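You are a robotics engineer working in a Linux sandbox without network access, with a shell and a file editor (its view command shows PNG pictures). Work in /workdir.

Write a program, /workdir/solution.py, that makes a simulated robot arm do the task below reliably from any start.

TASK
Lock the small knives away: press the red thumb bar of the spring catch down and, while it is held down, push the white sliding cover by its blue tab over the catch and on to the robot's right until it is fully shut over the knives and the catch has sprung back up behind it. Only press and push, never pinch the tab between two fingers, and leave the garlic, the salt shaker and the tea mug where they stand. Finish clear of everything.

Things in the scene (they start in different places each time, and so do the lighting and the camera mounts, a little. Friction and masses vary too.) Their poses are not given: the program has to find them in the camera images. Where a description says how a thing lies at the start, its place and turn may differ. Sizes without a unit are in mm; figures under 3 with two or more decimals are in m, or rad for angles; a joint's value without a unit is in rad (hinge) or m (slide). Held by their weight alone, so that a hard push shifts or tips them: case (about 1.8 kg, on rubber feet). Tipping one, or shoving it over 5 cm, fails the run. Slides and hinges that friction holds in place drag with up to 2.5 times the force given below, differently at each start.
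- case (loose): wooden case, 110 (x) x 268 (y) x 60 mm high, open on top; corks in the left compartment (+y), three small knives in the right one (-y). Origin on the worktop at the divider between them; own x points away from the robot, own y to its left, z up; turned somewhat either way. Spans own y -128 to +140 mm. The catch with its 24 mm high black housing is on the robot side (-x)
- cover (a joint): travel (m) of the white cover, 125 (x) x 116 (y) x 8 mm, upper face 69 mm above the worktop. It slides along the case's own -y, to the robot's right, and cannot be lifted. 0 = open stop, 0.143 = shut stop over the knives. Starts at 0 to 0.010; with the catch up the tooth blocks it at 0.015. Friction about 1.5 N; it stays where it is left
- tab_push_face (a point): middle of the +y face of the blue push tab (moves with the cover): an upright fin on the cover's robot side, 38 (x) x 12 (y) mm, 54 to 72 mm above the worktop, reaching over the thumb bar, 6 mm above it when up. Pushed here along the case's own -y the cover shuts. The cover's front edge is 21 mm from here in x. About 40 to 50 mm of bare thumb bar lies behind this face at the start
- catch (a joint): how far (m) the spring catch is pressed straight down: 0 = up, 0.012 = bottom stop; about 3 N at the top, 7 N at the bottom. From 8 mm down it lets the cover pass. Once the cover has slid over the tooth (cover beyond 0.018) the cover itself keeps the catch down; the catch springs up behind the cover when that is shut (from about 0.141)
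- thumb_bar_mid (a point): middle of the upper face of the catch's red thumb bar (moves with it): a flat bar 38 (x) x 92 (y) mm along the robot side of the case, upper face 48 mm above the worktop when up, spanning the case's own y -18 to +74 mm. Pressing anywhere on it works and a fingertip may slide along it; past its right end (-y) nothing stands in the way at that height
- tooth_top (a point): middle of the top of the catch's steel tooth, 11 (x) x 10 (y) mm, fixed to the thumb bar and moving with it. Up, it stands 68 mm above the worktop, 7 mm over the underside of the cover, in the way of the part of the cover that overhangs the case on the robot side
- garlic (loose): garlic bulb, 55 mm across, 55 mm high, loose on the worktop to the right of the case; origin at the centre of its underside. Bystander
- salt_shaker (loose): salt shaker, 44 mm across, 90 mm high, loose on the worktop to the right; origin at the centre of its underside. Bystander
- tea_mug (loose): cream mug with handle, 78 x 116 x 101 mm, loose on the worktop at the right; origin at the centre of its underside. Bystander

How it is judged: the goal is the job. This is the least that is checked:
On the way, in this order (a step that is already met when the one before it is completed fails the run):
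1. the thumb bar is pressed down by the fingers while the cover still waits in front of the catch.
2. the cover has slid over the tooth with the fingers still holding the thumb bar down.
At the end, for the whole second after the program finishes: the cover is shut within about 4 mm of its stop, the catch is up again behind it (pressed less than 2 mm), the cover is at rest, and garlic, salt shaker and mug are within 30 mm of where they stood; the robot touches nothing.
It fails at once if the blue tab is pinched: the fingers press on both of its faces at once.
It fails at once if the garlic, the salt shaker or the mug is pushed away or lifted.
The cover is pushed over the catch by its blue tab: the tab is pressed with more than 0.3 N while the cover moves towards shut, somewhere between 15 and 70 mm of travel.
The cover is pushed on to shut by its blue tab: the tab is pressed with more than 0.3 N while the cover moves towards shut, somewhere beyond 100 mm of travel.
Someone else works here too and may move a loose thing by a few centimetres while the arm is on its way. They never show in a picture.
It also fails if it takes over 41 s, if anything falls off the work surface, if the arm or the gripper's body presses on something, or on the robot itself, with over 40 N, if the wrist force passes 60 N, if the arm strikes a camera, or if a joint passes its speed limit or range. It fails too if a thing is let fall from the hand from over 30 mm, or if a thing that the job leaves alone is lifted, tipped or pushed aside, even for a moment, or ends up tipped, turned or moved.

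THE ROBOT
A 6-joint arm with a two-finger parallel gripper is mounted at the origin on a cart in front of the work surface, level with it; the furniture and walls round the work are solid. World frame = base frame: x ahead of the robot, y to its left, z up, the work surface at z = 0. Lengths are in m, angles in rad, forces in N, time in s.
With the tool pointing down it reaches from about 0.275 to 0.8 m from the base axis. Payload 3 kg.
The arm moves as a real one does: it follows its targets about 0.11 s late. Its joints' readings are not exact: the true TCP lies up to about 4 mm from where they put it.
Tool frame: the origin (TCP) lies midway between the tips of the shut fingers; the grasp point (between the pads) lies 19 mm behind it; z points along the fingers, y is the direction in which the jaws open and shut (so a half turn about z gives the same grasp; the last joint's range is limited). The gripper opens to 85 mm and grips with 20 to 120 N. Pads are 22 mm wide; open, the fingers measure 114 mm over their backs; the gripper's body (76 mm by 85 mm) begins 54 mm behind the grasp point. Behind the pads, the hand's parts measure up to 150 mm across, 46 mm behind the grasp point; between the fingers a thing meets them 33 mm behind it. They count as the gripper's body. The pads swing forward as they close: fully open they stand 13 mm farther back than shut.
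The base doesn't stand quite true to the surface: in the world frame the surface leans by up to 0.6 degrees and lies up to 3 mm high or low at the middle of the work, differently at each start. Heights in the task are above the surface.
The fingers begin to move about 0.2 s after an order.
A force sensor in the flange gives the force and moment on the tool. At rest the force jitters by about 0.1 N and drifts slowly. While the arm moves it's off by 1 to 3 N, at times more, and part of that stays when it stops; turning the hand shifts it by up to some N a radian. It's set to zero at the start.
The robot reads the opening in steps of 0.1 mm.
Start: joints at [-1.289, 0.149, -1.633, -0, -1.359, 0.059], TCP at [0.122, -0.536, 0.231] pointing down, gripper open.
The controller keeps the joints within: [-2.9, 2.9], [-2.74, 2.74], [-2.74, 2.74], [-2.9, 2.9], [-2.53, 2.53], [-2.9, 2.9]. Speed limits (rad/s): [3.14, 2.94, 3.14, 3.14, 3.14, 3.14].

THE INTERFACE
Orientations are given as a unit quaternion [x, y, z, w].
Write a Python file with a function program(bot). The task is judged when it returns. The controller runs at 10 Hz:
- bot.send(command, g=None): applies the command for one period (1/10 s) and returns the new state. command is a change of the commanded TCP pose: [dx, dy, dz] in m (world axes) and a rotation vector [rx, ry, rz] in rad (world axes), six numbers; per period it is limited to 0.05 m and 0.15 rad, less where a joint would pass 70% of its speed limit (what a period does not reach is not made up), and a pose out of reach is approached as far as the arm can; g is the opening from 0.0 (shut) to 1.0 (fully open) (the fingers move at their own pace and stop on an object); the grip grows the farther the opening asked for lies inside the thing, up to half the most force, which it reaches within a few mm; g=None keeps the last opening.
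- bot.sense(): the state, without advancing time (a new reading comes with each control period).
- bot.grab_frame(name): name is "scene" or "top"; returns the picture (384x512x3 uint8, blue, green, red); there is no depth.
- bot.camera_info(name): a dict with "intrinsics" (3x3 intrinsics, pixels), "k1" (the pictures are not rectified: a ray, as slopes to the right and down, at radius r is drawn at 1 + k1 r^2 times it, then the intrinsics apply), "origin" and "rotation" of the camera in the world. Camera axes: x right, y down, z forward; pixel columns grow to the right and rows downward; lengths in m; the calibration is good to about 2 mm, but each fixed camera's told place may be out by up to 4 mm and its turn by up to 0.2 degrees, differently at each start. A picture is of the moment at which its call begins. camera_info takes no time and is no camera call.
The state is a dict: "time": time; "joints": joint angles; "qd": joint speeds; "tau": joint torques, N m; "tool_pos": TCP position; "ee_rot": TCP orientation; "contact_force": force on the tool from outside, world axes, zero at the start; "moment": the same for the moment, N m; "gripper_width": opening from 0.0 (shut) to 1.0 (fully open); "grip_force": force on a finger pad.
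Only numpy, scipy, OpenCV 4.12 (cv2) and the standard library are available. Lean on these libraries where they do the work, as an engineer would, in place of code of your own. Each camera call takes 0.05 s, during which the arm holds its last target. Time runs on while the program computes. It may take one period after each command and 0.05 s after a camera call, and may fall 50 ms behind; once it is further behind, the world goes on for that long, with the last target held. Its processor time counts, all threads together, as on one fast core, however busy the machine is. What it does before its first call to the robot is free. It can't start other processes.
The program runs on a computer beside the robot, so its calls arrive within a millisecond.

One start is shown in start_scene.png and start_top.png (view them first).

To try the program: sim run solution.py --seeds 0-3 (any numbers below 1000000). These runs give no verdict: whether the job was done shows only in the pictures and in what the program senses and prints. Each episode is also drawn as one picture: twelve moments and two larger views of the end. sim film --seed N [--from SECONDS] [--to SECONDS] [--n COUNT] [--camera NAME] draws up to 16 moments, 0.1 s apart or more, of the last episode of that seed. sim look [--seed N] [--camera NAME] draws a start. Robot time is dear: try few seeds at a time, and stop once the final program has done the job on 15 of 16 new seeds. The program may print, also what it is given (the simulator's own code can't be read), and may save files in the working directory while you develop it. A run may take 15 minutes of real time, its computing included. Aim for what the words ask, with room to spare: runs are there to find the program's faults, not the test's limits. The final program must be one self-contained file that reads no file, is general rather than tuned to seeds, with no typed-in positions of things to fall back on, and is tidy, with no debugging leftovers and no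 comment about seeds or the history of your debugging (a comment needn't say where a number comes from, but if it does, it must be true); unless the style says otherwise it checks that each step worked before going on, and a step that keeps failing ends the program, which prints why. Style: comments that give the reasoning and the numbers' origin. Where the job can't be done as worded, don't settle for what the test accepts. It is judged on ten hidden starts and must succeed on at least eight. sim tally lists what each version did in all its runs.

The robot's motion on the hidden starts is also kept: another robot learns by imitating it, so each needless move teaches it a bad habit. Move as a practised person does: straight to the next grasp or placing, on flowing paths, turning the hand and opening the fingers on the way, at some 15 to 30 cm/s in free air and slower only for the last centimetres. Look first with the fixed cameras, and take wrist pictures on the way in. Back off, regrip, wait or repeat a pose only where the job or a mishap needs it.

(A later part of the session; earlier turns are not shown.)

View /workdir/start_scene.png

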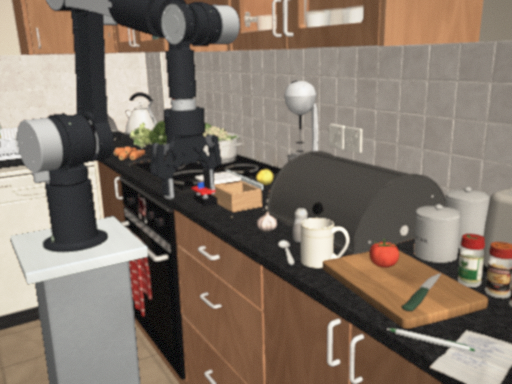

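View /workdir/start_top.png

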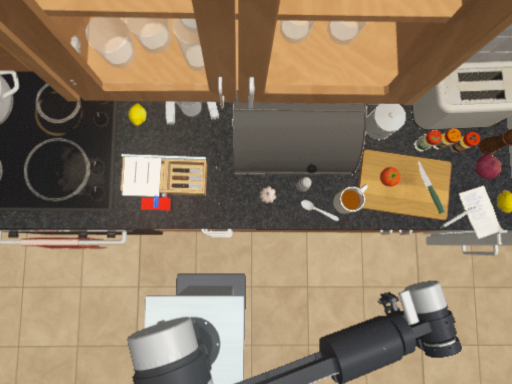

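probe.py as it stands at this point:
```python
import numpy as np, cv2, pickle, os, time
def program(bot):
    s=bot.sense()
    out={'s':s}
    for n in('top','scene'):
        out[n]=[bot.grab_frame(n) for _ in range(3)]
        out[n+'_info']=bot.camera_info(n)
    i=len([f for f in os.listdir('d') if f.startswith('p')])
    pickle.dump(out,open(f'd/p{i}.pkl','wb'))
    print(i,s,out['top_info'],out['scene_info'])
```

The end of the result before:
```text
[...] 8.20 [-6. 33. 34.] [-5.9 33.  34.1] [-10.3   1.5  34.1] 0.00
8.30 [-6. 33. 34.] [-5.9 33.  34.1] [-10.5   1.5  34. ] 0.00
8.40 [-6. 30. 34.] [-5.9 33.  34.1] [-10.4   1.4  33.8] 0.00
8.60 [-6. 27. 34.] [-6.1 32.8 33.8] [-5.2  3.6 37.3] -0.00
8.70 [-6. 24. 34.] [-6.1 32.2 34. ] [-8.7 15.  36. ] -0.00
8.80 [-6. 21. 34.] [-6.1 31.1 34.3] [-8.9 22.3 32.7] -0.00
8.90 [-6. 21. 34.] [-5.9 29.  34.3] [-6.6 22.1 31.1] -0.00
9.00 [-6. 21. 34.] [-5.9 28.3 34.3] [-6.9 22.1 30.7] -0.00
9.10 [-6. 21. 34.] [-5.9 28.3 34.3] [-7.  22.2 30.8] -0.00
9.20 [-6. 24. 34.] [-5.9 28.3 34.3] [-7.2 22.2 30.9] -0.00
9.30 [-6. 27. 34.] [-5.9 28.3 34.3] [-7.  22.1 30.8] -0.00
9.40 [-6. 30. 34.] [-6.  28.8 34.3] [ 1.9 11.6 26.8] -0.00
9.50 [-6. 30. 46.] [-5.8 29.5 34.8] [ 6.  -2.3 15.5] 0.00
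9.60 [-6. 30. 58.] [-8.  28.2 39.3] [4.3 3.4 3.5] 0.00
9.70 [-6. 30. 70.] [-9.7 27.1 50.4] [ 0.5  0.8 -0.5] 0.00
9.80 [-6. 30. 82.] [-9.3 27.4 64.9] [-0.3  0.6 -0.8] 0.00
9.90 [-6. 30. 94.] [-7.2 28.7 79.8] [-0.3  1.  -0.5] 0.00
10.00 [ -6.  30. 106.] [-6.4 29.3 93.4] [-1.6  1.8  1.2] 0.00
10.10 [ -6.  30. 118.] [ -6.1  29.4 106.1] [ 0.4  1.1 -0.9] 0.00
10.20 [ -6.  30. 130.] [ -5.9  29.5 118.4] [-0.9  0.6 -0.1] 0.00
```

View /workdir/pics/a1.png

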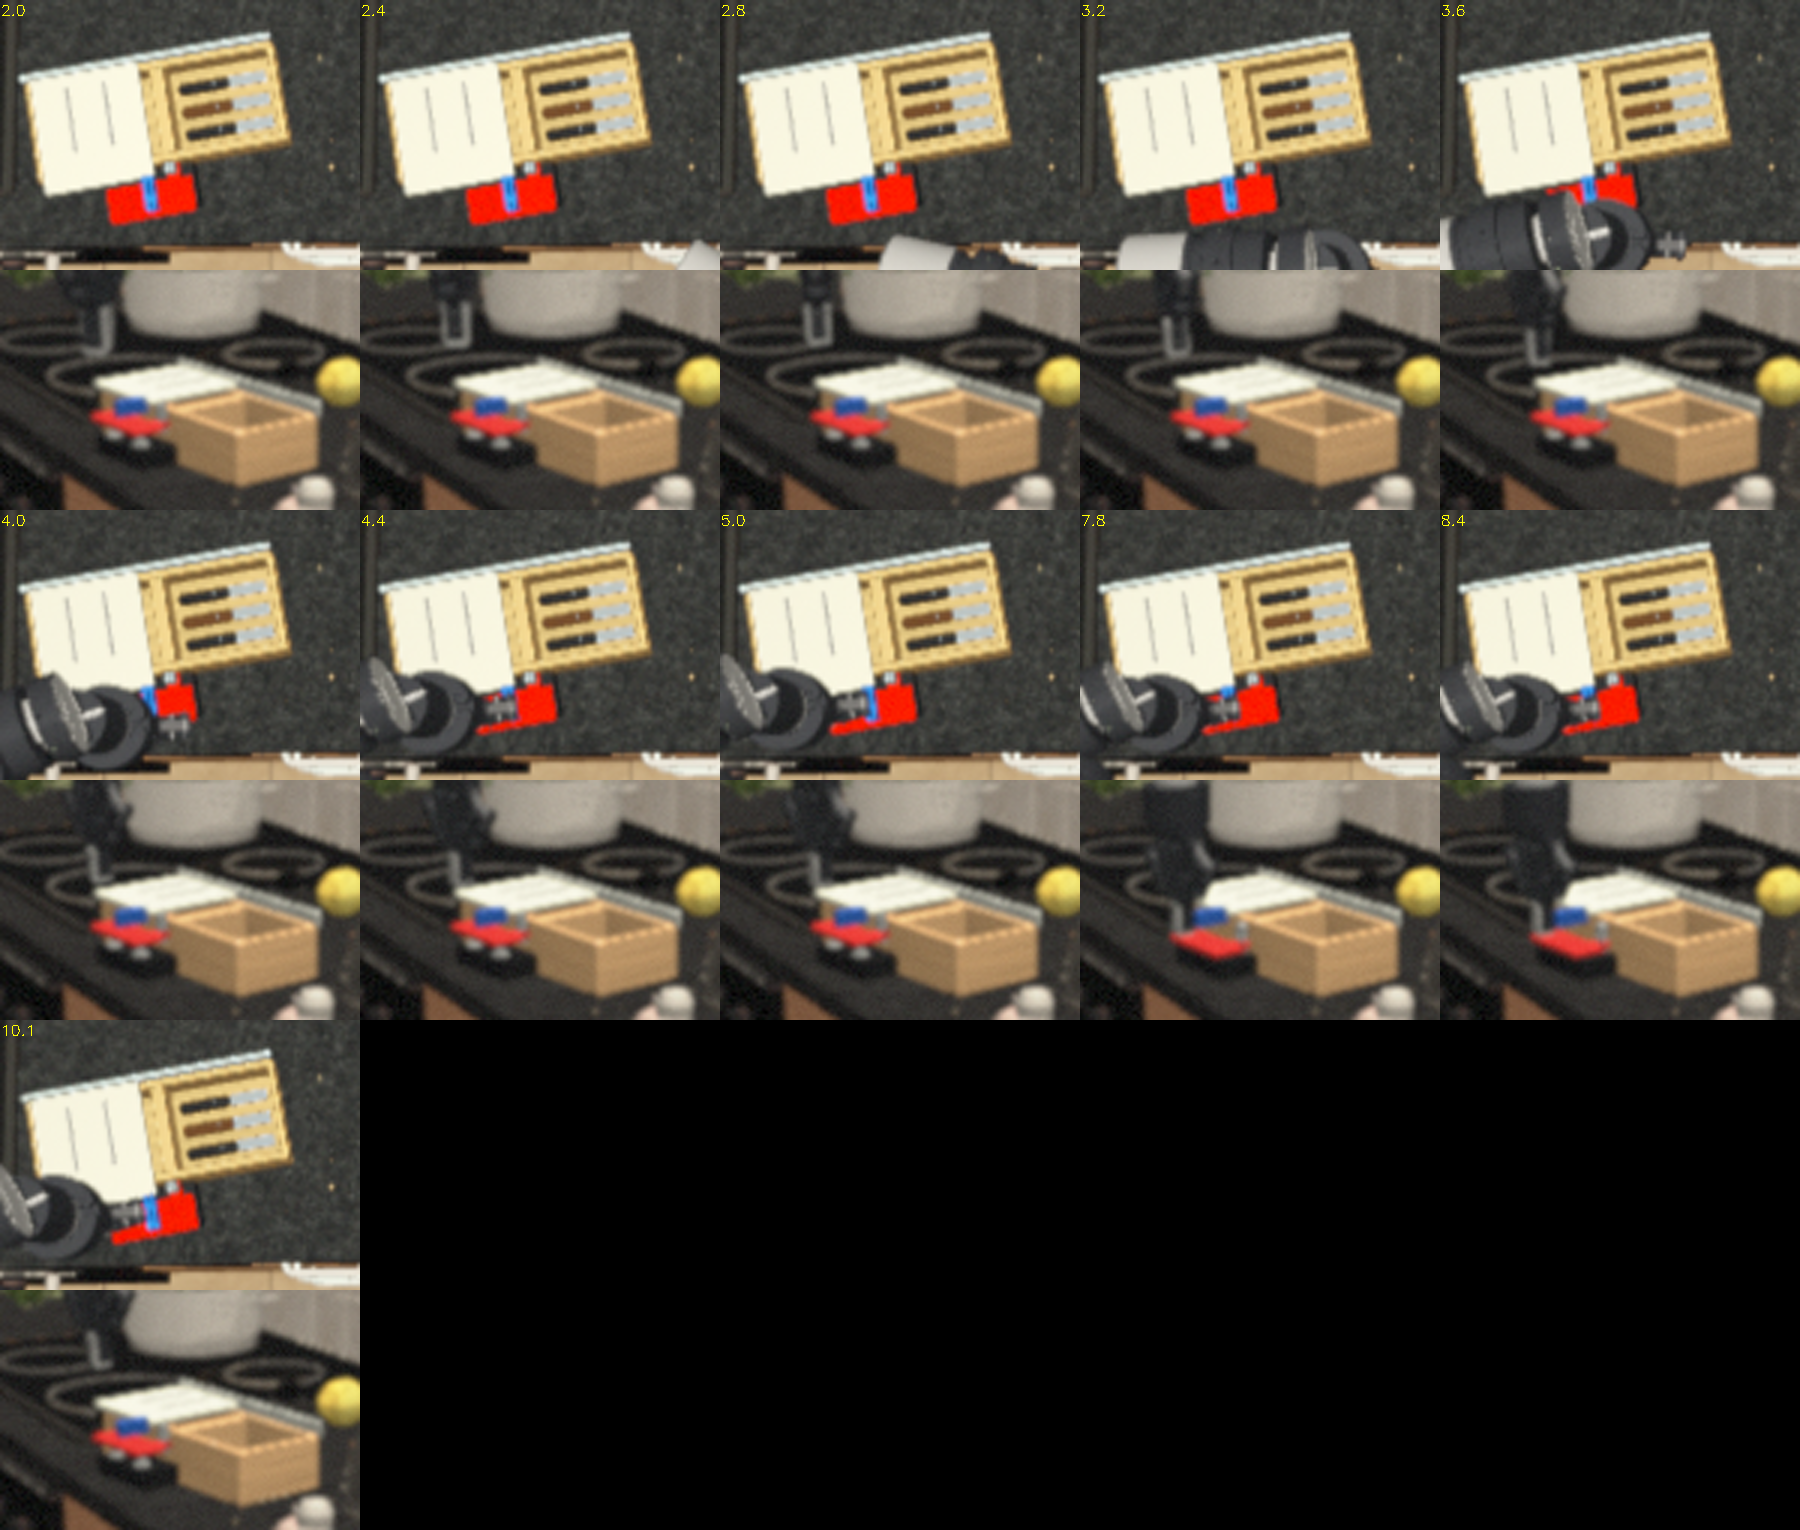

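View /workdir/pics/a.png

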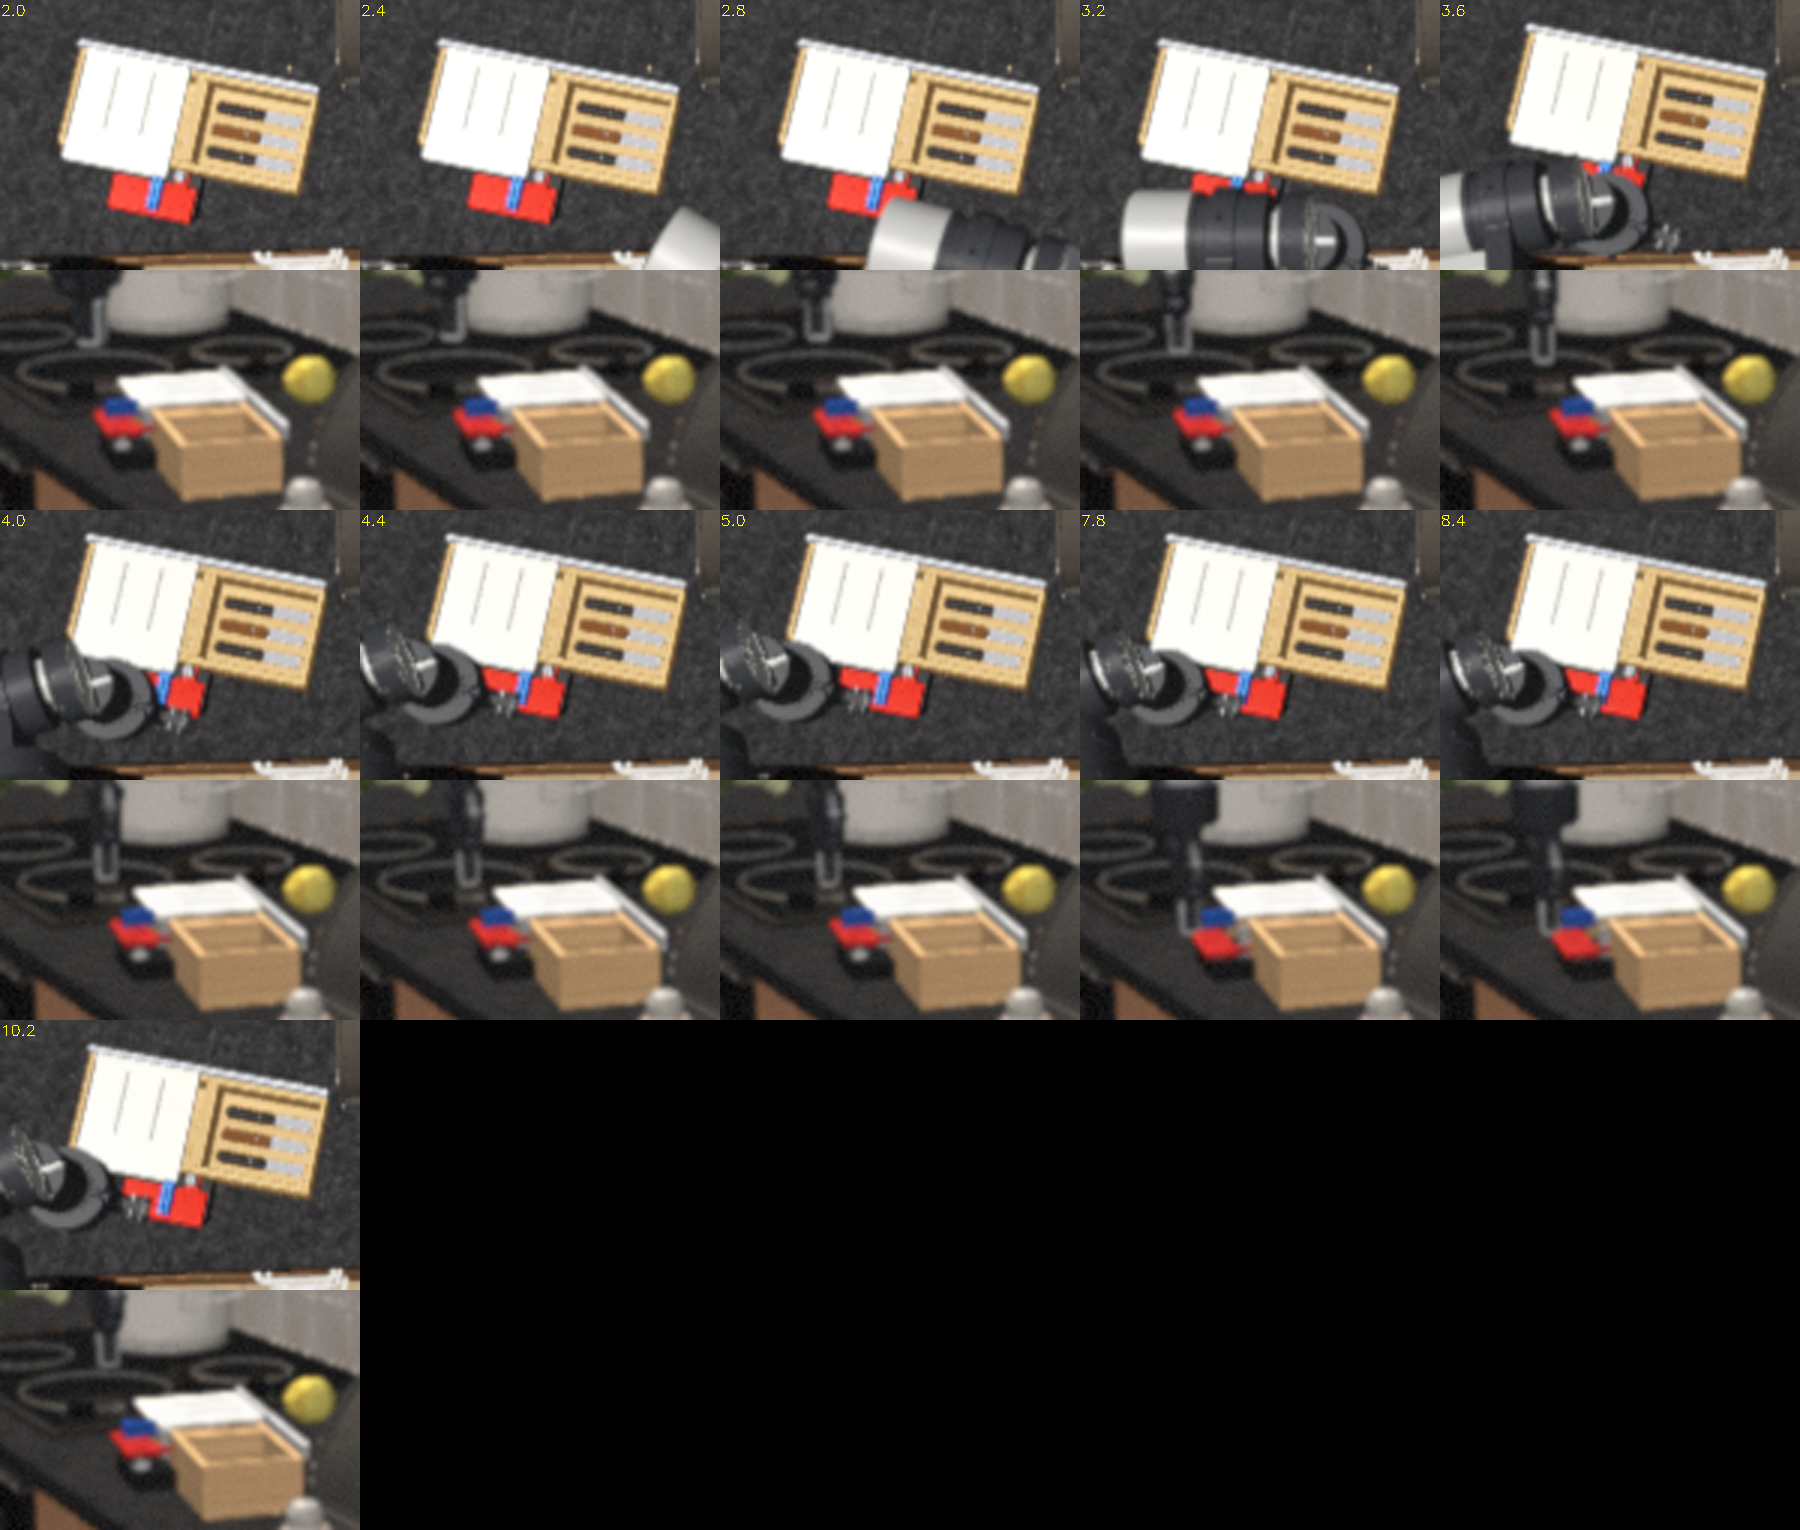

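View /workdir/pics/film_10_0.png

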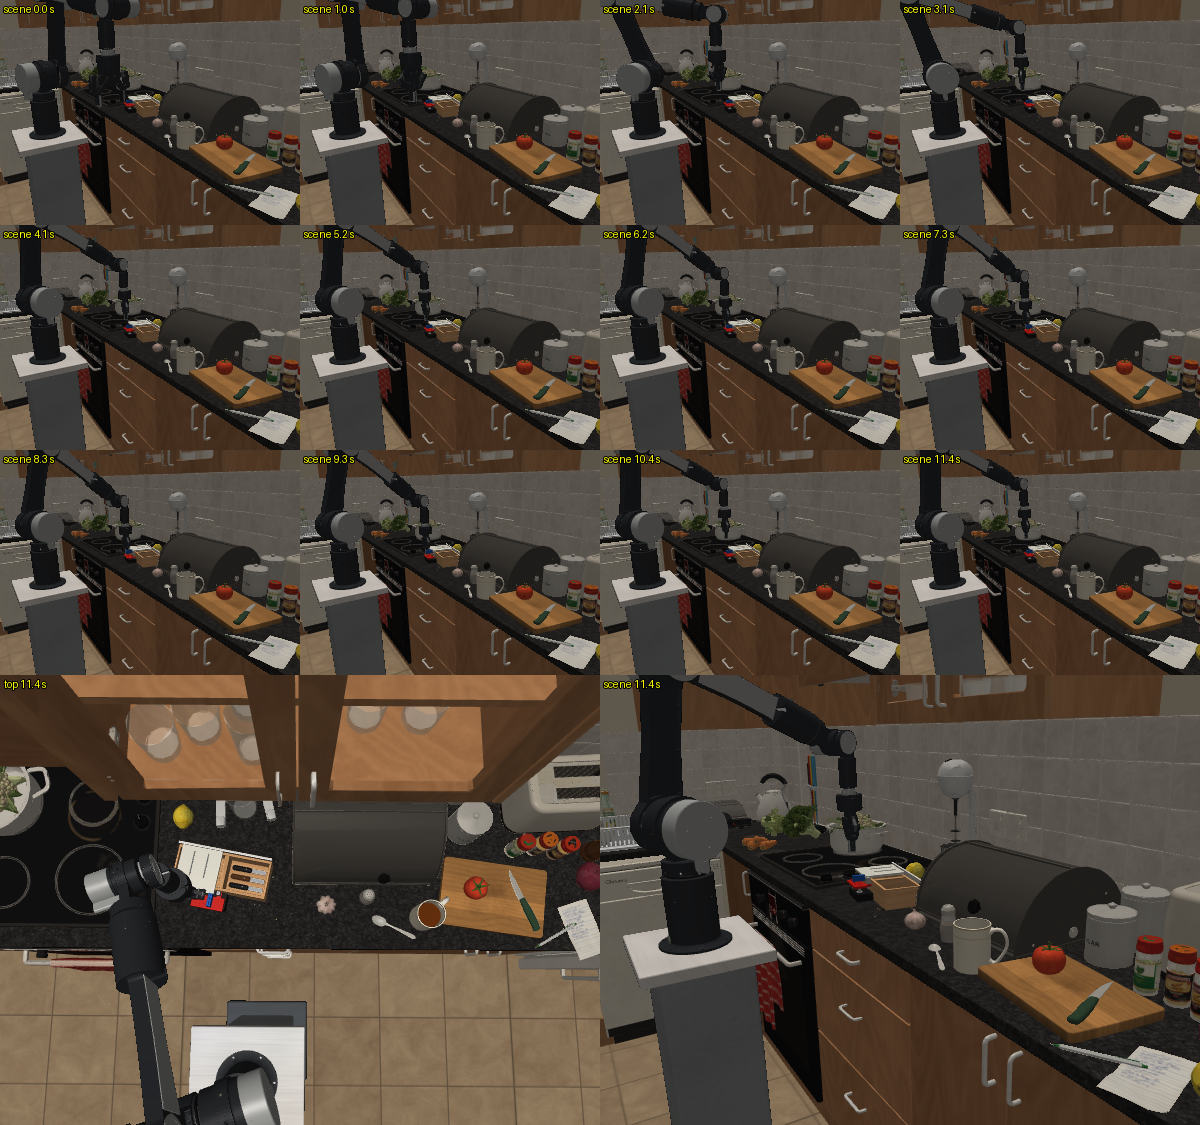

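```bash
cd /workdir; cat > solution.py <<'E'
"""Lock the knives away: hold the catch down and push the cover shut by its tab.

The shut fingers do both jobs at once. Their tips press the thumb bar just behind the
tab and slide along it, so that the back of the leading finger pushes the tab. Only one
face of the tab is ever touched.

Case frame: x away from the robot, y to its left, z above the worktop, origin at the
divider. Units are m, rad, N and s.
"""
from typing import NamedTuple

import cv2
import numpy as np
from scipy.interpolate import CubicHermiteSpline
from scipy.spatial.transform import Rotation

PERIOD = 0.1

# Sizes given in the task.
BAR_SIZE = (0.038, 0.092)
BAR_Y, BAR_TOP = 0.028, 0.048      # the bar spans y -18 to +74 mm
BAR_END_Y = 0.074
TAB_FACE_Y = 0.034                 # at travel 0, with 40 mm of bare bar behind it
TAB_THICK, TAB_MID_Z = 0.012, 0.063
COVER_TOP = 0.069
OVER_TOOTH, SHUT = 0.018, 0.143    # cover travel
SPRING_PRELOAD, SPRING_RATE = 3.0, (7.0 - 3.0) / 0.012

# Sizes measured in rectified pictures of the top camera.
BAR_X = -0.091                     # centre line of the bar and the tab
RAIL_X = 0.064                     # outer edge of the cover's rail on the far side
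COVER_LEAD_Y = 0.022               # leading edge of the cover at travel 0

# The pads are 22 mm wide and the cover's edge is 21 mm from the tab's middle. Working
# 6 mm outside that middle leaves 16 mm to the cover and the pads still on the bar.
FINGER_X = BAR_X - 0.006
FINGER_HALF = 0.0145               # TCP to a finger's back when shut: (114 - 85) / 2 mm
CLEAR_Z = 0.085                    # the tab's 72 mm plus worktop and TCP errors, and room
FEEL_Z = 0.056                     # the bar's 48 mm plus 3 mm (worktop) and 4 mm (TCP)
PRESS_DEPTH = 0.0105               # the cover passes from 8 mm, the hard stop is at 12 mm
FEEL_SPEED = 0.018                 # a reading every 1.8 mm places the bar to 0.9 mm
ATTEMPTS = 3


class StepFailed(Exception):
    """A step did not have the effect it should have."""


class CasePose(NamedTuple):
    x: float
    y: float
    yaw: float

    def direction(self, local):
        return Rotation.from_euler("z", self.yaw).apply(local)

    def to_world(self, local):
        return self.direction(local) + [self.x, self.y, 0.0]

    def to_local(self, world):
        return Rotation.from_euler("z", -self.yaw).apply(world - [self.x, self.y, 0.0])

    def moved(self, dx, dy, dyaw):
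        """This pose after a shift and a turn given in its own frame."""
        x, y, _ = self.to_world([dx, dy, 0.0])
        return CasePose(x, y, self.yaw + dyaw)


# ------------------------------------------------------------------------------ seeing

class Camera:
    def __init__(self, bot, name):
        info = bot.camera_info(name)
        self.bot, self.name = bot, name
        self.matrix = np.asarray(info["intrinsics"], float)
        self.k1 = float(info["k1"])
        self.origin = np.asarray(info["origin"], float)
        self.axes = Rotation.from_quat(info["rotation"]).as_matrix()

    def grab(self):
        return self.bot.grab_frame(self.name).astype(np.float32)

    def project(self, points):
        rays = (points - self.origin) @ self.axes
        slopes = rays[:, :2] / rays[:, 2:]
        slopes *= 1 + self.k1 * np.sum(slopes**2, axis=1, keepdims=True)
        return slopes @ self.matrix[:2, :2].T + self.matrix[:2, 2]

    def unproject(self, pixels, z):
        """World points at height z that are seen at these pixels."""
        slopes = cv2.undistortPoints(np.asarray(pixels, float).reshape(-1, 1, 2), self.matrix,
                                     np.array([self.k1, 0.0, 0.0, 0.0]))[:, 0]
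        rays = np.c_[slopes, np.ones(len(slopes))] @ self.axes.T
        return self.origin + rays * (z - self.origin[2]) / rays[:, 2:]

    def rectify(self, image, pose, xs, ys):
        """The plane of the cover's top as a map: rows along own x, columns along own y."""
        x, y = np.meshgrid(xs, ys, indexing="ij")
        points = pose.to_world(np.c_[x.ravel(), y.ravel(), np.full(x.size, COVER_TOP)])
        pixels = self.project(points).astype(np.float32).reshape(*x.shape, 2)
        return cv2.remap(image, pixels, None, cv2.INTER_LINEAR)


def dominance(image, channel):
    """How far one colour channel outweighs the other two, as a share of the brightest.

    A ratio does not change with the lighting; the offset keeps dark noise near zero.
    """
    others = np.delete(image, channel, axis=2).max(axis=2)
    return (image[..., channel] - others) / (image.max(axis=2) + 30.0)


def falling_edge(profile, positions):
    """Where a brightness profile drops most steeply, to a fraction of a sample."""
    drop = np.clip(-np.gradient(profile), 0.0, None)
    peak = int(np.argmax(drop))
    near = slice(max(peak - 5, 0), peak + 6)
    return np.average(positions[near], weights=drop[near] ** 2 + 1e-9)


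class CaseTracker:
    """Finds the case in the top camera, and follows it when the arm hides the catch."""

    CELL = 0.002                                 # a little finer than the 3.2 mm pixels
    XS = np.arange(-0.036, 0.074, CELL)          # the knives' end of the case: the hand
    YS = np.arange(-0.138, 0.046, CELL)          # leaves this part in view
    SEARCH = 30                                  # cells; the case may be moved a few cm

    def __init__(self, bot):
        self.camera = Camera(bot, "top")
        image = self.camera.grab()
        self.pose = self._align_to_rail(image, self._find_bar(image))
        self.travel = self._cover_travel(image)
        if not -0.004 < self.travel < OVER_TOOTH:
            raise StepFailed(f"the cover is not before the catch ({self.travel * 1e3:.0f} mm)")
        self.template = self._map(image, self.pose)

    def _find_bar(self, image):
        """First pose, from the red patch of the bar's size that the blue tab crosses."""
        red, blue = dominance(image, 2) > 0.4, dominance(image, 0) > 0.15
        patches = cv2.morphologyEx(np.uint8(red | blue), cv2.MORPH_CLOSE, np.ones((3, 3)))
        count, labels = cv2.connectedComponents(patches)
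        for label in np.argsort(-np.bincount(labels[blue], minlength=count)):
            patch = labels == label
            if label == 0 or np.sum(patch & blue) < 10 or np.sum(patch & red) < 100:
                continue
            points = self.camera.unproject(np.argwhere(patch)[:, ::-1], BAR_TOP)[:, :2]
            variances, axes = np.linalg.eigh(np.cov(points.T))
            # A filled rectangle's side is sqrt(12) standard deviations long.
            if np.allclose(np.sqrt(12 * variances), BAR_SIZE, rtol=0.25):
                own_x = axes[:, 0] * np.sign(axes[0, 0])
                bar = CasePose(*points.mean(axis=0), np.arctan2(own_x[1], own_x[0]))
                return bar.moved(-BAR_X, -BAR_Y, 0.0)
        raise StepFailed("no red thumb bar with a blue tab in the top picture")

    def _align_to_rail(self, image, pose):
        """Turn the pose about the bar to fit the rail, whose 268 mm give a truer yaw."""
        xs = RAIL_X + np.arange(-0.020, 0.020, 0.001)
        ys = np.arange(-0.110, 0.125, 0.005)
        for _ in range(2):
            # The rail is pale in every channel; worktop, wood and fruit are dark in one.
            strip = self.camera.rectify(image, pose, xs, ys).min(axis=2)
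            edge = np.float32([(falling_edge(p, xs), y) for p, y in zip(strip.T, ys)])
            dx, dy = cv2.fitLine(edge * 1e3, cv2.DIST_WELSCH, 0, 0.01, 0.001).ravel()[:2]
            pose = pose.moved(BAR_X, BAR_Y, -np.arctan(dx / dy)).moved(-BAR_X, -BAR_Y, 0.0)
        if abs(np.median(edge[:, 0]) - RAIL_X) > 0.006:
            raise StepFailed("the case's rail is not where the thumb bar puts it")
        return pose

    def _cover_travel(self, image):
        """Read off the white cover's leading edge on a strip beyond the knives' blades."""
        ys = np.arange(0.050, -0.115, -0.001)
        strip = self.camera.rectify(image, self.pose, np.arange(0.030, 0.049, 0.002), ys)
        return COVER_LEAD_Y - falling_edge(strip.min(axis=2).mean(axis=0), ys)

    def _map(self, image, pose, border=0):
        xs = self.XS[0] + self.CELL * np.arange(-border, len(self.XS) + border)
        ys = self.YS[0] + self.CELL * np.arange(-border, len(self.YS) + border)
        return self.camera.rectify(image, pose, xs, ys).mean(axis=2)

    def update(self, up_to_y=np.inf):
        """Find the case again by its first picture, using the part with own y < up_to_y.

        Returns False and keeps the old pose if the view is blocked.
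        """
        image = self.camera.grab()
        template = np.ascontiguousarray(self.template[:, self.YS < up_to_y])

        # Coarse search over shifts and turns.
        best = (-1.0, self.pose)
        for turn in (0.0, -0.12, 0.12):
            pose = self.pose.moved(0.0, 0.0, turn)
            scores = cv2.matchTemplate(self._map(image, pose, self.SEARCH), template,
                                       cv2.TM_CCOEFF_NORMED)
            _, score, _, (col, row) = cv2.minMaxLoc(scores)
            if score > best[0]:
                dx, dy = (np.array([row, col]) - self.SEARCH) * self.CELL
                best = (score, pose.moved(dx, dy, 0.0))

        # Fine alignment. The warp takes template cells (column, row) to the new map's.
        border = 8
        warp = np.float32([[1, 0, border], [0, 1, border]])
        try:
            score, warp = cv2.findTransformECC(
                template, self._map(image, best[1], border), warp, cv2.MOTION_EUCLIDEAN,
                (cv2.TERM_CRITERIA_COUNT | cv2.TERM_CRITERIA_EPS, 30, 1e-4), None, 3)
        except cv2.error:
            return False
        self.score = score
        if score < 0.9:
            return False
        corner = np.array([self.YS[0], self.XS[0]])
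        dy, dx = corner + (warp @ np.r_[-corner / self.CELL, 1.0] - border) * self.CELL
        self.pose = best[1].moved(dx, dy, -np.arctan2(warp[1, 0], warp[0, 0]))
        self.travel = self._cover_travel(image)
        return True
E
cat > t.py <<'E'
import pickle,glob,time,numpy as np,solution as S
np.set_printoptions(precision=1,suppress=True)
class B:
    def camera_info(s,n):return s.info
    def grab_frame(s,n):return s.im
def show(t):
    return np.r_[t.pose.to_world([S.BAR_X,S.BAR_Y,0])[:2]*1e3,np.degrees(t.pose.yaw),t.travel*1e3]
for i in range(6):
    d=pickle.load(open(f'd/p{i}.pkl','rb'));b=B();b.info=d['top_info']
    for im in d['top'][:2]:
        b.im=im;t0=time.process_time();t=S.CaseTracker(b);print(i,show(t),time.process_time()-t0)
for f in glob.glob('d/e_*'):
    d=pickle.load(open(f,'rb'));b=B();b.info=d['top'];b.im=d['fr'][0][1];t=S.CaseTracker(b);print(f,show(t))
    for s,T,_ in d['fr'][5:]:
        b.im=T;t0=time.process_time();ok=t.update();print('  %.1f'%s['time'],ok,'%.3f'%t.score,show(t),'%.3f'%(time.process_time()-t0))
    import cv2
    for a in(5,-10):
        M=cv2.getRotationMatrix2D((170,180),a,1);M[:,2]+=(6,-5);b.im=cv2.warpAffine(d['fr'][0][1],M,(512,384));t.pose=S.CaseTracker(type('X',(B,),dict(info=d['top'],im=d['fr'][0][1]))()).pose
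        print(' rot',a,t.update(),show(t),show(S.CaseTracker(b)))
E
python3 t.py
```

```text
0 [423.9  79.3  13.5   4.1] 0.04480287699999996
0 [423.9  79.2  13.6   4. ] 0.03976443499999993
1 [414.6 118.9   9.2   4.6] 0.039650916000000036
1 [414.6 118.9   9.3   4.6] 0.041196936000000184
2 [499.2 117.5 -11.2   9.6] 0.040642564999999964
2 [499.3 117.4 -11.2   9.4] 0.04008581500000008
3 [430.5  86.7 -13.3   6.9] 0.04177756599999993
3 [430.6  86.8 -13.3   7. ] 0.040878725000000005
4 [462.4 136.4  -4.2   3.5] 0.04149894600000015
4 [462.4 136.1  -4.1   3.3] 0.03979338499999985
5 [478.1 118.2  -6.9   8. ] 0.03816975399999989
5 [478.1 118.2  -6.9   8. ] 0.03848691500000001
d/e_4305.pkl [430.5  86.7 -13.3   6.9]
  2.0 True 0.999 [430.6  86.7 -13.3   6.9] 0.010
  2.4 True 0.999 [430.5  86.7 -13.3   6.9] 0.008
  2.8 True 1.000 [430.5  86.7 -13.3   6.9] 0.008
  3.2 True 1.000 [430.5  86.7 -13.3   6.9] 0.008
  3.6 True 0.997 [447.2  78.1 -13.5   6.9] 0.008
  4.0 True 0.996 [447.2  78.  -13.5   6.9] 0.008
  4.4 True 0.996 [447.2  78.  -13.5   6.8] 0.008
  5.0 True 0.996 [447.2  78.1 -13.5   6.9] 0.008
  7.8 True 0.997 [447.   78.  -13.4   6.9] 0.008
  8.4 True 0.997 [446.9  78.  -13.4   6.9] 0.008
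  10.2 True 0.994 [447.1  74.7 -12.8   6.9] 0.008
 rot 5 True [448.5  57.8  -8.3   6.9] [448.2  57.4  -8.2   6.8]
 rot -10 True [445.6  85.1 -23.3   6.8] [445.4  85.8 -23.3   7.5]
d/e_4990.pkl [499.2 117.5 -11.2   9.6]
  2.0 True 1.000 [499.2 117.5 -11.2   9.6] 0.008
  2.4 True 1.000 [499.2 117.5 -11.2   9.6] 0.008
  2.8 True 1.000 [499.2 117.5 -11.2   9.6] 0.008
  3.2 True 1.000 [499.2 117.5 -11.2   9.6] 0.008
  3.6 True 1.000 [499.2 117.5 -11.2   9.6] 0.008
  4.0 True 1.000 [499.3 117.5 -11.2   9.6] 0.008
  4.4 True 1.000 [499.2 117.5 -11.2   9.6] 0.008
  5.0 True 1.000 [499.3 117.5 -11.2   9.6] 0.008
  7.6 True 1.000 [499.2 117.6 -11.2   9.6] 0.008
  8.2 True 1.000 [499.3 117.6 -11.2   9.6] 0.008
  10.0 True 0.998 [499.3 116.3 -11.    9.5] 0.008
 rot 5 True [515.9  94.5  -6.2   9.8] [515.6  93.8  -6.    9.3]
 rot -10 True [517.4 106.  -21.3   9.3] [517.3 106.5 -21.3   9.6]
d/e_4144.pkl [414.6 118.9   9.2   4.6]
  2.0 True 1.000 [414.7 118.9   9.2   4.5] 0.008
  2.4 True 1.000 [414.6 118.8   9.2   4.5] 0.008
  2.8 True 1.000 [414.7 118.9   9.2   4.5] 0.008
  3.2 True 1.000 [414.7 118.9   9.2   4.5] 0.008
  3.6 True 1.000 [414.6 118.9   9.2   4.5] 0.008
  4.0 True 1.000 [414.7 118.9   9.2   4.5] 0.008
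  4.4 True 1.000 [414.7 118.9   9.2   4.5] 0.008
  5.0 True 1.000 [414.7 118.9   9.2   4.5] 0.008
  7.8 True 1.000 [414.7 118.9   9.2   4.4] 0.008
  8.4 True 1.000 [414.6 118.9   9.2   4.5] 0.009
  10.1 True 0.993 [415.9 117.2   9.5   4.6] 0.009
 rot 5 True [428.3  90.4  14.3   4.6] [428.2  90.   14.4   4.5]
 rot -10 True [437.6 117.3  -0.9   4.1] [437.6 117.8  -0.9   4.6]
```

```bash
cd /workdir; sed -i '/self.score = score/d' solution.py; cat >> solution.py <<'E'


def catch_depth(camera, pose):
    """How far the thumb bar is down, from the scene camera, with the cover at its stop.

    The tab's height is known, so measuring the bar against the tab in the same picture
    cancels the camera's mounting error, which is as large as the bar's stroke.
    """
    image = camera.grab()
    bar = pose.to_world([[BAR_X, BAR_Y, BAR_MID_Z], [BAR_X, BAR_Y, BAR_MID_Z - 0.01]])
    tab = pose.to_world([[BAR_X, TAB_FACE_Y - TAB_THICK / 2 - SHUT, TAB_MID_Z]])
    bar_pixel, lower_pixel, tab_pixel = camera.project(np.r_[bar, tab])
    rows, cols = np.indices(image.shape[:2])

    def row_error(pixel, channel, threshold):
        near = np.hypot(cols - pixel[0], rows - pixel[1]) < 22
        weights = np.clip((dominance(image, channel) - threshold) / 0.1, 0, 1) * near
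        if weights.sum() < 10:
            raise StepFailed("the scene camera cannot see the thumb bar and the tab")
        return np.average(rows, weights=weights) - pixel[1]

    sag = row_error(bar_pixel, 2, 0.4) - row_error(tab_pixel, 0, 0.15)
    return 0.01 * sag / (lower_pixel[1] - bar_pixel[1])


# ------------------------------------------------------------------------------ moving

class Hand:
    """The shut fingers, pointing down, commanded by position and heading."""

    def __init__(self, bot):
        self.bot = bot
        self.state = bot.sense()
        self.target = np.array(self.state["tool_pos"], float)
        self.velocity = np.zeros(3)
        self.attitude = Rotation.from_quat(self.state["ee_rot"])
        tool_x = self.attitude.apply([1, 0, 0])
        self.yaw, self.yaw_rate = np.arctan2(tool_x[1], tool_x[0]), 0.0

    @property
    def position(self):
        return np.asarray(self.state["tool_pos"], float)

    @property
    def force(self):
        return np.asarray(self.state["contact_force"], float)

    def step(self, target, yaw=None):
        """One period. At the case's yaw the jaws lie along the cover's slide."""
        yaw = self.yaw if yaw is None else yaw
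        attitude = Rotation.from_euler("xz", [np.pi, yaw])
        shift, turn = target - self.target, (attitude * self.attitude.inv()).as_rotvec()
        self.state = self.bot.send(np.r_[shift, turn], 0.0)
        self.velocity, self.yaw_rate = shift / PERIOD, (yaw - self.yaw) / PERIOD
        self.target, self.yaw, self.attitude = np.array(target), yaw, attitude

    def lift_clear(self, pose):
        """Ease off the tab and rise, in one arc, until the fingers are well above it."""
        start, steps = self.target, 8
        away = pose.direction([0.0, 0.010, 0.0])
        up = np.array([0.0, 0.0, CLEAR_Z + 0.045 - start[2]])
        for u in np.arange(1, steps + 1) / steps:
            self.step(start + away * (1 - (1 - u) ** 3) + up * u * u * (3 - 2 * u))
        self.step(self.target)     # the arm runs about one period behind its target


class Swoop:
    """One smooth path from the hand's present motion to just above the thumb bar.

    Sideways motion ends at CLEAR_Z, and the descent carries on from there, slowing to
    FEEL_SPEED at FEEL_Z.
    """

    DROP_TIME, DROP_SPEED = 0.5, 0.09

    def __init__(self, hand, spot, yaw, at_least=0.0):
        # A cubic peaks at 1.5 times its mean speed: at most 0.3 m/s.
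        distance = np.linalg.norm(spot[:2] - hand.target[:2])
        glide = max(at_least, distance / 0.2, min(0.8, 0.3 + distance / 0.06))
        self.glide = np.ceil(glide / PERIOD - 1e-6) * PERIOD
        self.spot, self.clock = spot, 0.0
        self.across = CubicHermiteSpline(
            [0, self.glide], [np.r_[hand.target[:2], hand.yaw], np.r_[spot[:2], yaw]],
            [np.r_[hand.velocity[:2], hand.yaw_rate], np.zeros(3)])
        entry = np.clip(2 * (hand.target[2] - CLEAR_Z) / self.glide, 0.0, self.DROP_SPEED)
        self.height = CubicHermiteSpline(
            [0, self.glide, self.glide + self.DROP_TIME], [hand.target[2], CLEAR_Z, FEEL_Z],
            [hand.velocity[2], -entry, -FEEL_SPEED])

    @property
    def steps_left(self):
        return round((self.glide + self.DROP_TIME - self.clock) / PERIOD)

    def advance(self, hand):
        self.clock += PERIOD
        x, y, yaw = self.across(min(self.clock, self.glide))
        hand.step(np.array([x, y, self.height(self.clock)]), yaw)


def press_spot(case):
    """Behind the tab, with as much room to it as the fingertips have to the bar's end."""
    nearest = TAB_FACE_Y - case.travel + FINGER_HALF
    return case.pose.to_world([FINGER_X, (nearest + BAR_END_Y) / 2, BAR_TOP])


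def approach(hand, case):
    """Swoop down behind the tab, bending the path if someone moves the case meanwhile."""
    looks = (16, 11, 7, 0)         # periods before the end; each look holds the arm 0.05 s
    path = Swoop(hand, press_spot(case), case.pose.yaw)
    deadline = hand.state["time"] + 12.0
    while hand.state["time"] < deadline:
        path.advance(hand)
        if path.steps_left not in looks:
            continue
        seen = case.update()
        spot = press_spot(case)
        shift = np.linalg.norm(spot - path.spot)
        if path.steps_left > 0:
            if shift > 0.002:
                path = Swoop(hand, spot, case.pose.yaw, path.glide - path.clock)
        elif seen and shift < 0.004:
            return
        else:
            # Already below the tab's top, so rise before going sideways.
            hand.lift_clear(case.pose)
            case.update()
            path = Swoop(hand, press_spot(case), case.pose.yaw)
    raise StepFailed("the case would not stay still and in view")


def fit_bar_top(heights, forces):
    """The TCP height at which the bar was met, or None if it has not been met yet.

    The force sensor's offset is unknown, so the whole descent is matched to the spring's
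    shape: nothing, a step of its preload, then its rate.
    """
    heights, forces = np.array(heights), np.array(forces)
    tops = (heights[1:] + heights[:-1]) / 2
    depths = tops[:, None] - heights
    springs = np.where(depths > 0, SPRING_PRELOAD + SPRING_RATE * depths, 0.0)
    misfits = np.var(forces - springs, axis=1)
    return tops[np.argmin(misfits)] if misfits.min() < np.var(forces) else None


def press_bar(hand):
    """Feel for the bar and press it PRESS_DEPTH; returns the force read in free air."""
    heights, forces = [hand.position[2]], [hand.force]
    goal = BAR_TOP - 0.008 - PRESS_DEPTH     # the lowest the bar can seem to lie
    while hand.target[2] > goal + 0.0002:
        hand.step(np.r_[hand.target[:2], max(goal, hand.target[2] - FEEL_SPEED * PERIOD)])
        heights.append(hand.position[2])
        forces.append(hand.force)
        upward = np.array(forces)[:, 2]
        if upward[-1] - upward[0] > 12.0:
            raise StepFailed("the fingers met something harder than the catch's spring")
        top = fit_bar_top(heights, upward)
        goal = (BAR_TOP - 0.008 if top is None else top) - PRESS_DEPTH
    if top is None:
        raise StepFailed("the fingers did not meet the thumb bar")
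    return np.median(np.array(forces)[np.array(heights) > top], axis=0)


def push_over_tooth(hand, case, free_force):
    """Slide along the pressed bar until the cover is seen to lie well over the tooth."""
    ahead = case.pose.direction([0.0, -1.0, 0.0])
    # At 45 mm of travel the fingertips are still on the bar, 20 mm or more from its end.
    end_y = TAB_FACE_Y - 0.045 + FINGER_HALF
    speed = 0.0
    while case.pose.to_local(hand.target)[1] > end_y:
        speed = min(speed + 0.02, 0.06)
        hand.step(hand.target + ahead * speed * PERIOD)
        if -(hand.force - free_force) @ ahead > BLOCKED_FORCE:
            raise StepFailed("the cover is blocked at the catch")
    # The cover has changed the picture as far as own y = -30 mm.
    if not case.update(up_to_y=-0.040) or case.travel < OVER_TOOTH + 0.005:
        raise StepFailed("the cover was not seen to pass over the tooth")


def push_shut(hand, case):
    """Push on, slow down before the stop, and end as soon as the stop is felt.

    The fingers are on the tab at the last measured travel, which gives the way left to
    go free of the camera's and the arm's position errors.
    """
    ahead = case.pose.direction([0.0, -1.0, 0.0])
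    stop = hand.position @ ahead + SHUT - case.travel
    speed, creep, drags = hand.velocity @ ahead, 0.012, []
    while (left := stop - hand.target @ ahead) > -0.008:
        braking = np.sqrt(creep**2 + 2 * 0.12 * max(left - 0.006, 0.0))
        speed = min(speed + 0.02, 0.12, braking)
        hand.step(hand.target + ahead * speed * PERIOD)
        drags.append(-hand.force @ ahead)
        # A rise of 4 N stands clear of the sensor's noise but does not shift the case.
        if left < 0.008 and drags[-1] - np.median(drags[-8:]) > 4.0:
            return
    raise StepFailed("the cover's stop was not felt")


BLOCKED_FORCE = 17.0
BAR_MID_Z = 0.045


def program(bot):
    try:
        case = CaseTracker(bot)
        hand = Hand(bot)
        approach(hand, case)
        free_force = press_bar(hand)
        push_over_tooth(hand, case, free_force)
        push_shut(hand, case)
        hand.lift_clear(case.pose)
        print(catch_depth(Camera(bot, "scene"), case.pose))
    except StepFailed as why:
        print(why)
E
cat > wrap.txt <<'E'

_program = program
def program(bot):
    import pickle
    log=[];fr=[];poses=[]
    class P:
        def __getattr__(s,n): return getattr(bot,n)
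        def send(s,c,g=None):
            st=bot.send(c,g)
            import sys
            f=sys._getframe(2); log.append((np.array(c),st,f.f_code.co_name));return st
        def grab_frame(s,n):
            st=bot.sense();im=bot.grab_frame(n);fr.append((n,st,im));return im
    u=CaseTracker.update
    def up(self,*a,**k):
        r=u(self,*a,**k);poses.append((bot.sense()['time'],r,tuple(self.pose),self.travel));return r
    CaseTracker.update=up
    s0=bot.sense()
    _program(P())
    t=bot.sense()['time']
    end={n:bot.grab_frame(n) for n in('top','scene')}
    name='d/r_%d.pkl'%(bot.camera_info('top')['origin'][0]*1e5)
    pickle.dump(dict(s0=s0,log=log,fr=fr,poses=poses,end=end,top=bot.camera_info('top'),scene=bot.camera_info('scene')),open(name,'wb'));print(name,t)
E
cat > a.py <<'E'
import pickle,numpy as np,sys,solution as S
np.set_printoptions(precision=1,suppress=True,linewidth=200)
for f in sys.argv[1:]:
    d=pickle.load(open(f,'rb'));print(f)
    for t,r,p,tr in d['poses']:print('  look %.2f'%t,r,np.r_[p[0]*1e3,p[1]*1e3,np.degrees(p[2]),tr*1e3])
    P=S.CasePose(*d['poses'][-1][2]);c=d['s0']['tool_pos'].copy();f0=None
    for cm,s,n in d['log']:
        c=c+cm[:3]
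        if f0 is None and n=='press_bar':f0=s['contact_force']
        if s['time']>3:print('%.2f %-16s'%(s['time'],n),P.to_local(c)*1e3,P.to_local(s['tool_pos'])*1e3,P.direction([0,0,0])[:0],S.Rotation.from_euler('z',-P.yaw).apply(s['contact_force']-(0 if f0 is None else f0)))
E
cat solution.py wrap.txt > dev.py; sim run dev.py --seeds 2-3
```

```text
seed 2: ran (8.25 s)
  peaks (forces smoothed over 0.04 s; joint_speed as a share of its limit): {'wrist_N': 15.44, 'joint_speed': 0.27}; upsets: ['case was moved 19 mm at 3.0 s']
  printed:
    the cover was not seen to pass over the tooth
    d/r_29258.pkl 6.85
seed 3: ran (10.3 s)
  peaks (forces smoothed over 0.04 s; joint_speed as a share of its limit): {'wrist_N': 12.3, 'joint_speed': 0.28}; upsets: ['case was moved 25 mm at 2.5 s']
  printed:
    the cover's stop was not felt
    d/r_29674.pkl 8.9
seed 2 drawn, picture: /workdir/pics/film_12_2.png
seed 3 drawn, picture: /workdir/pics/film_12_3.png
2 run
```

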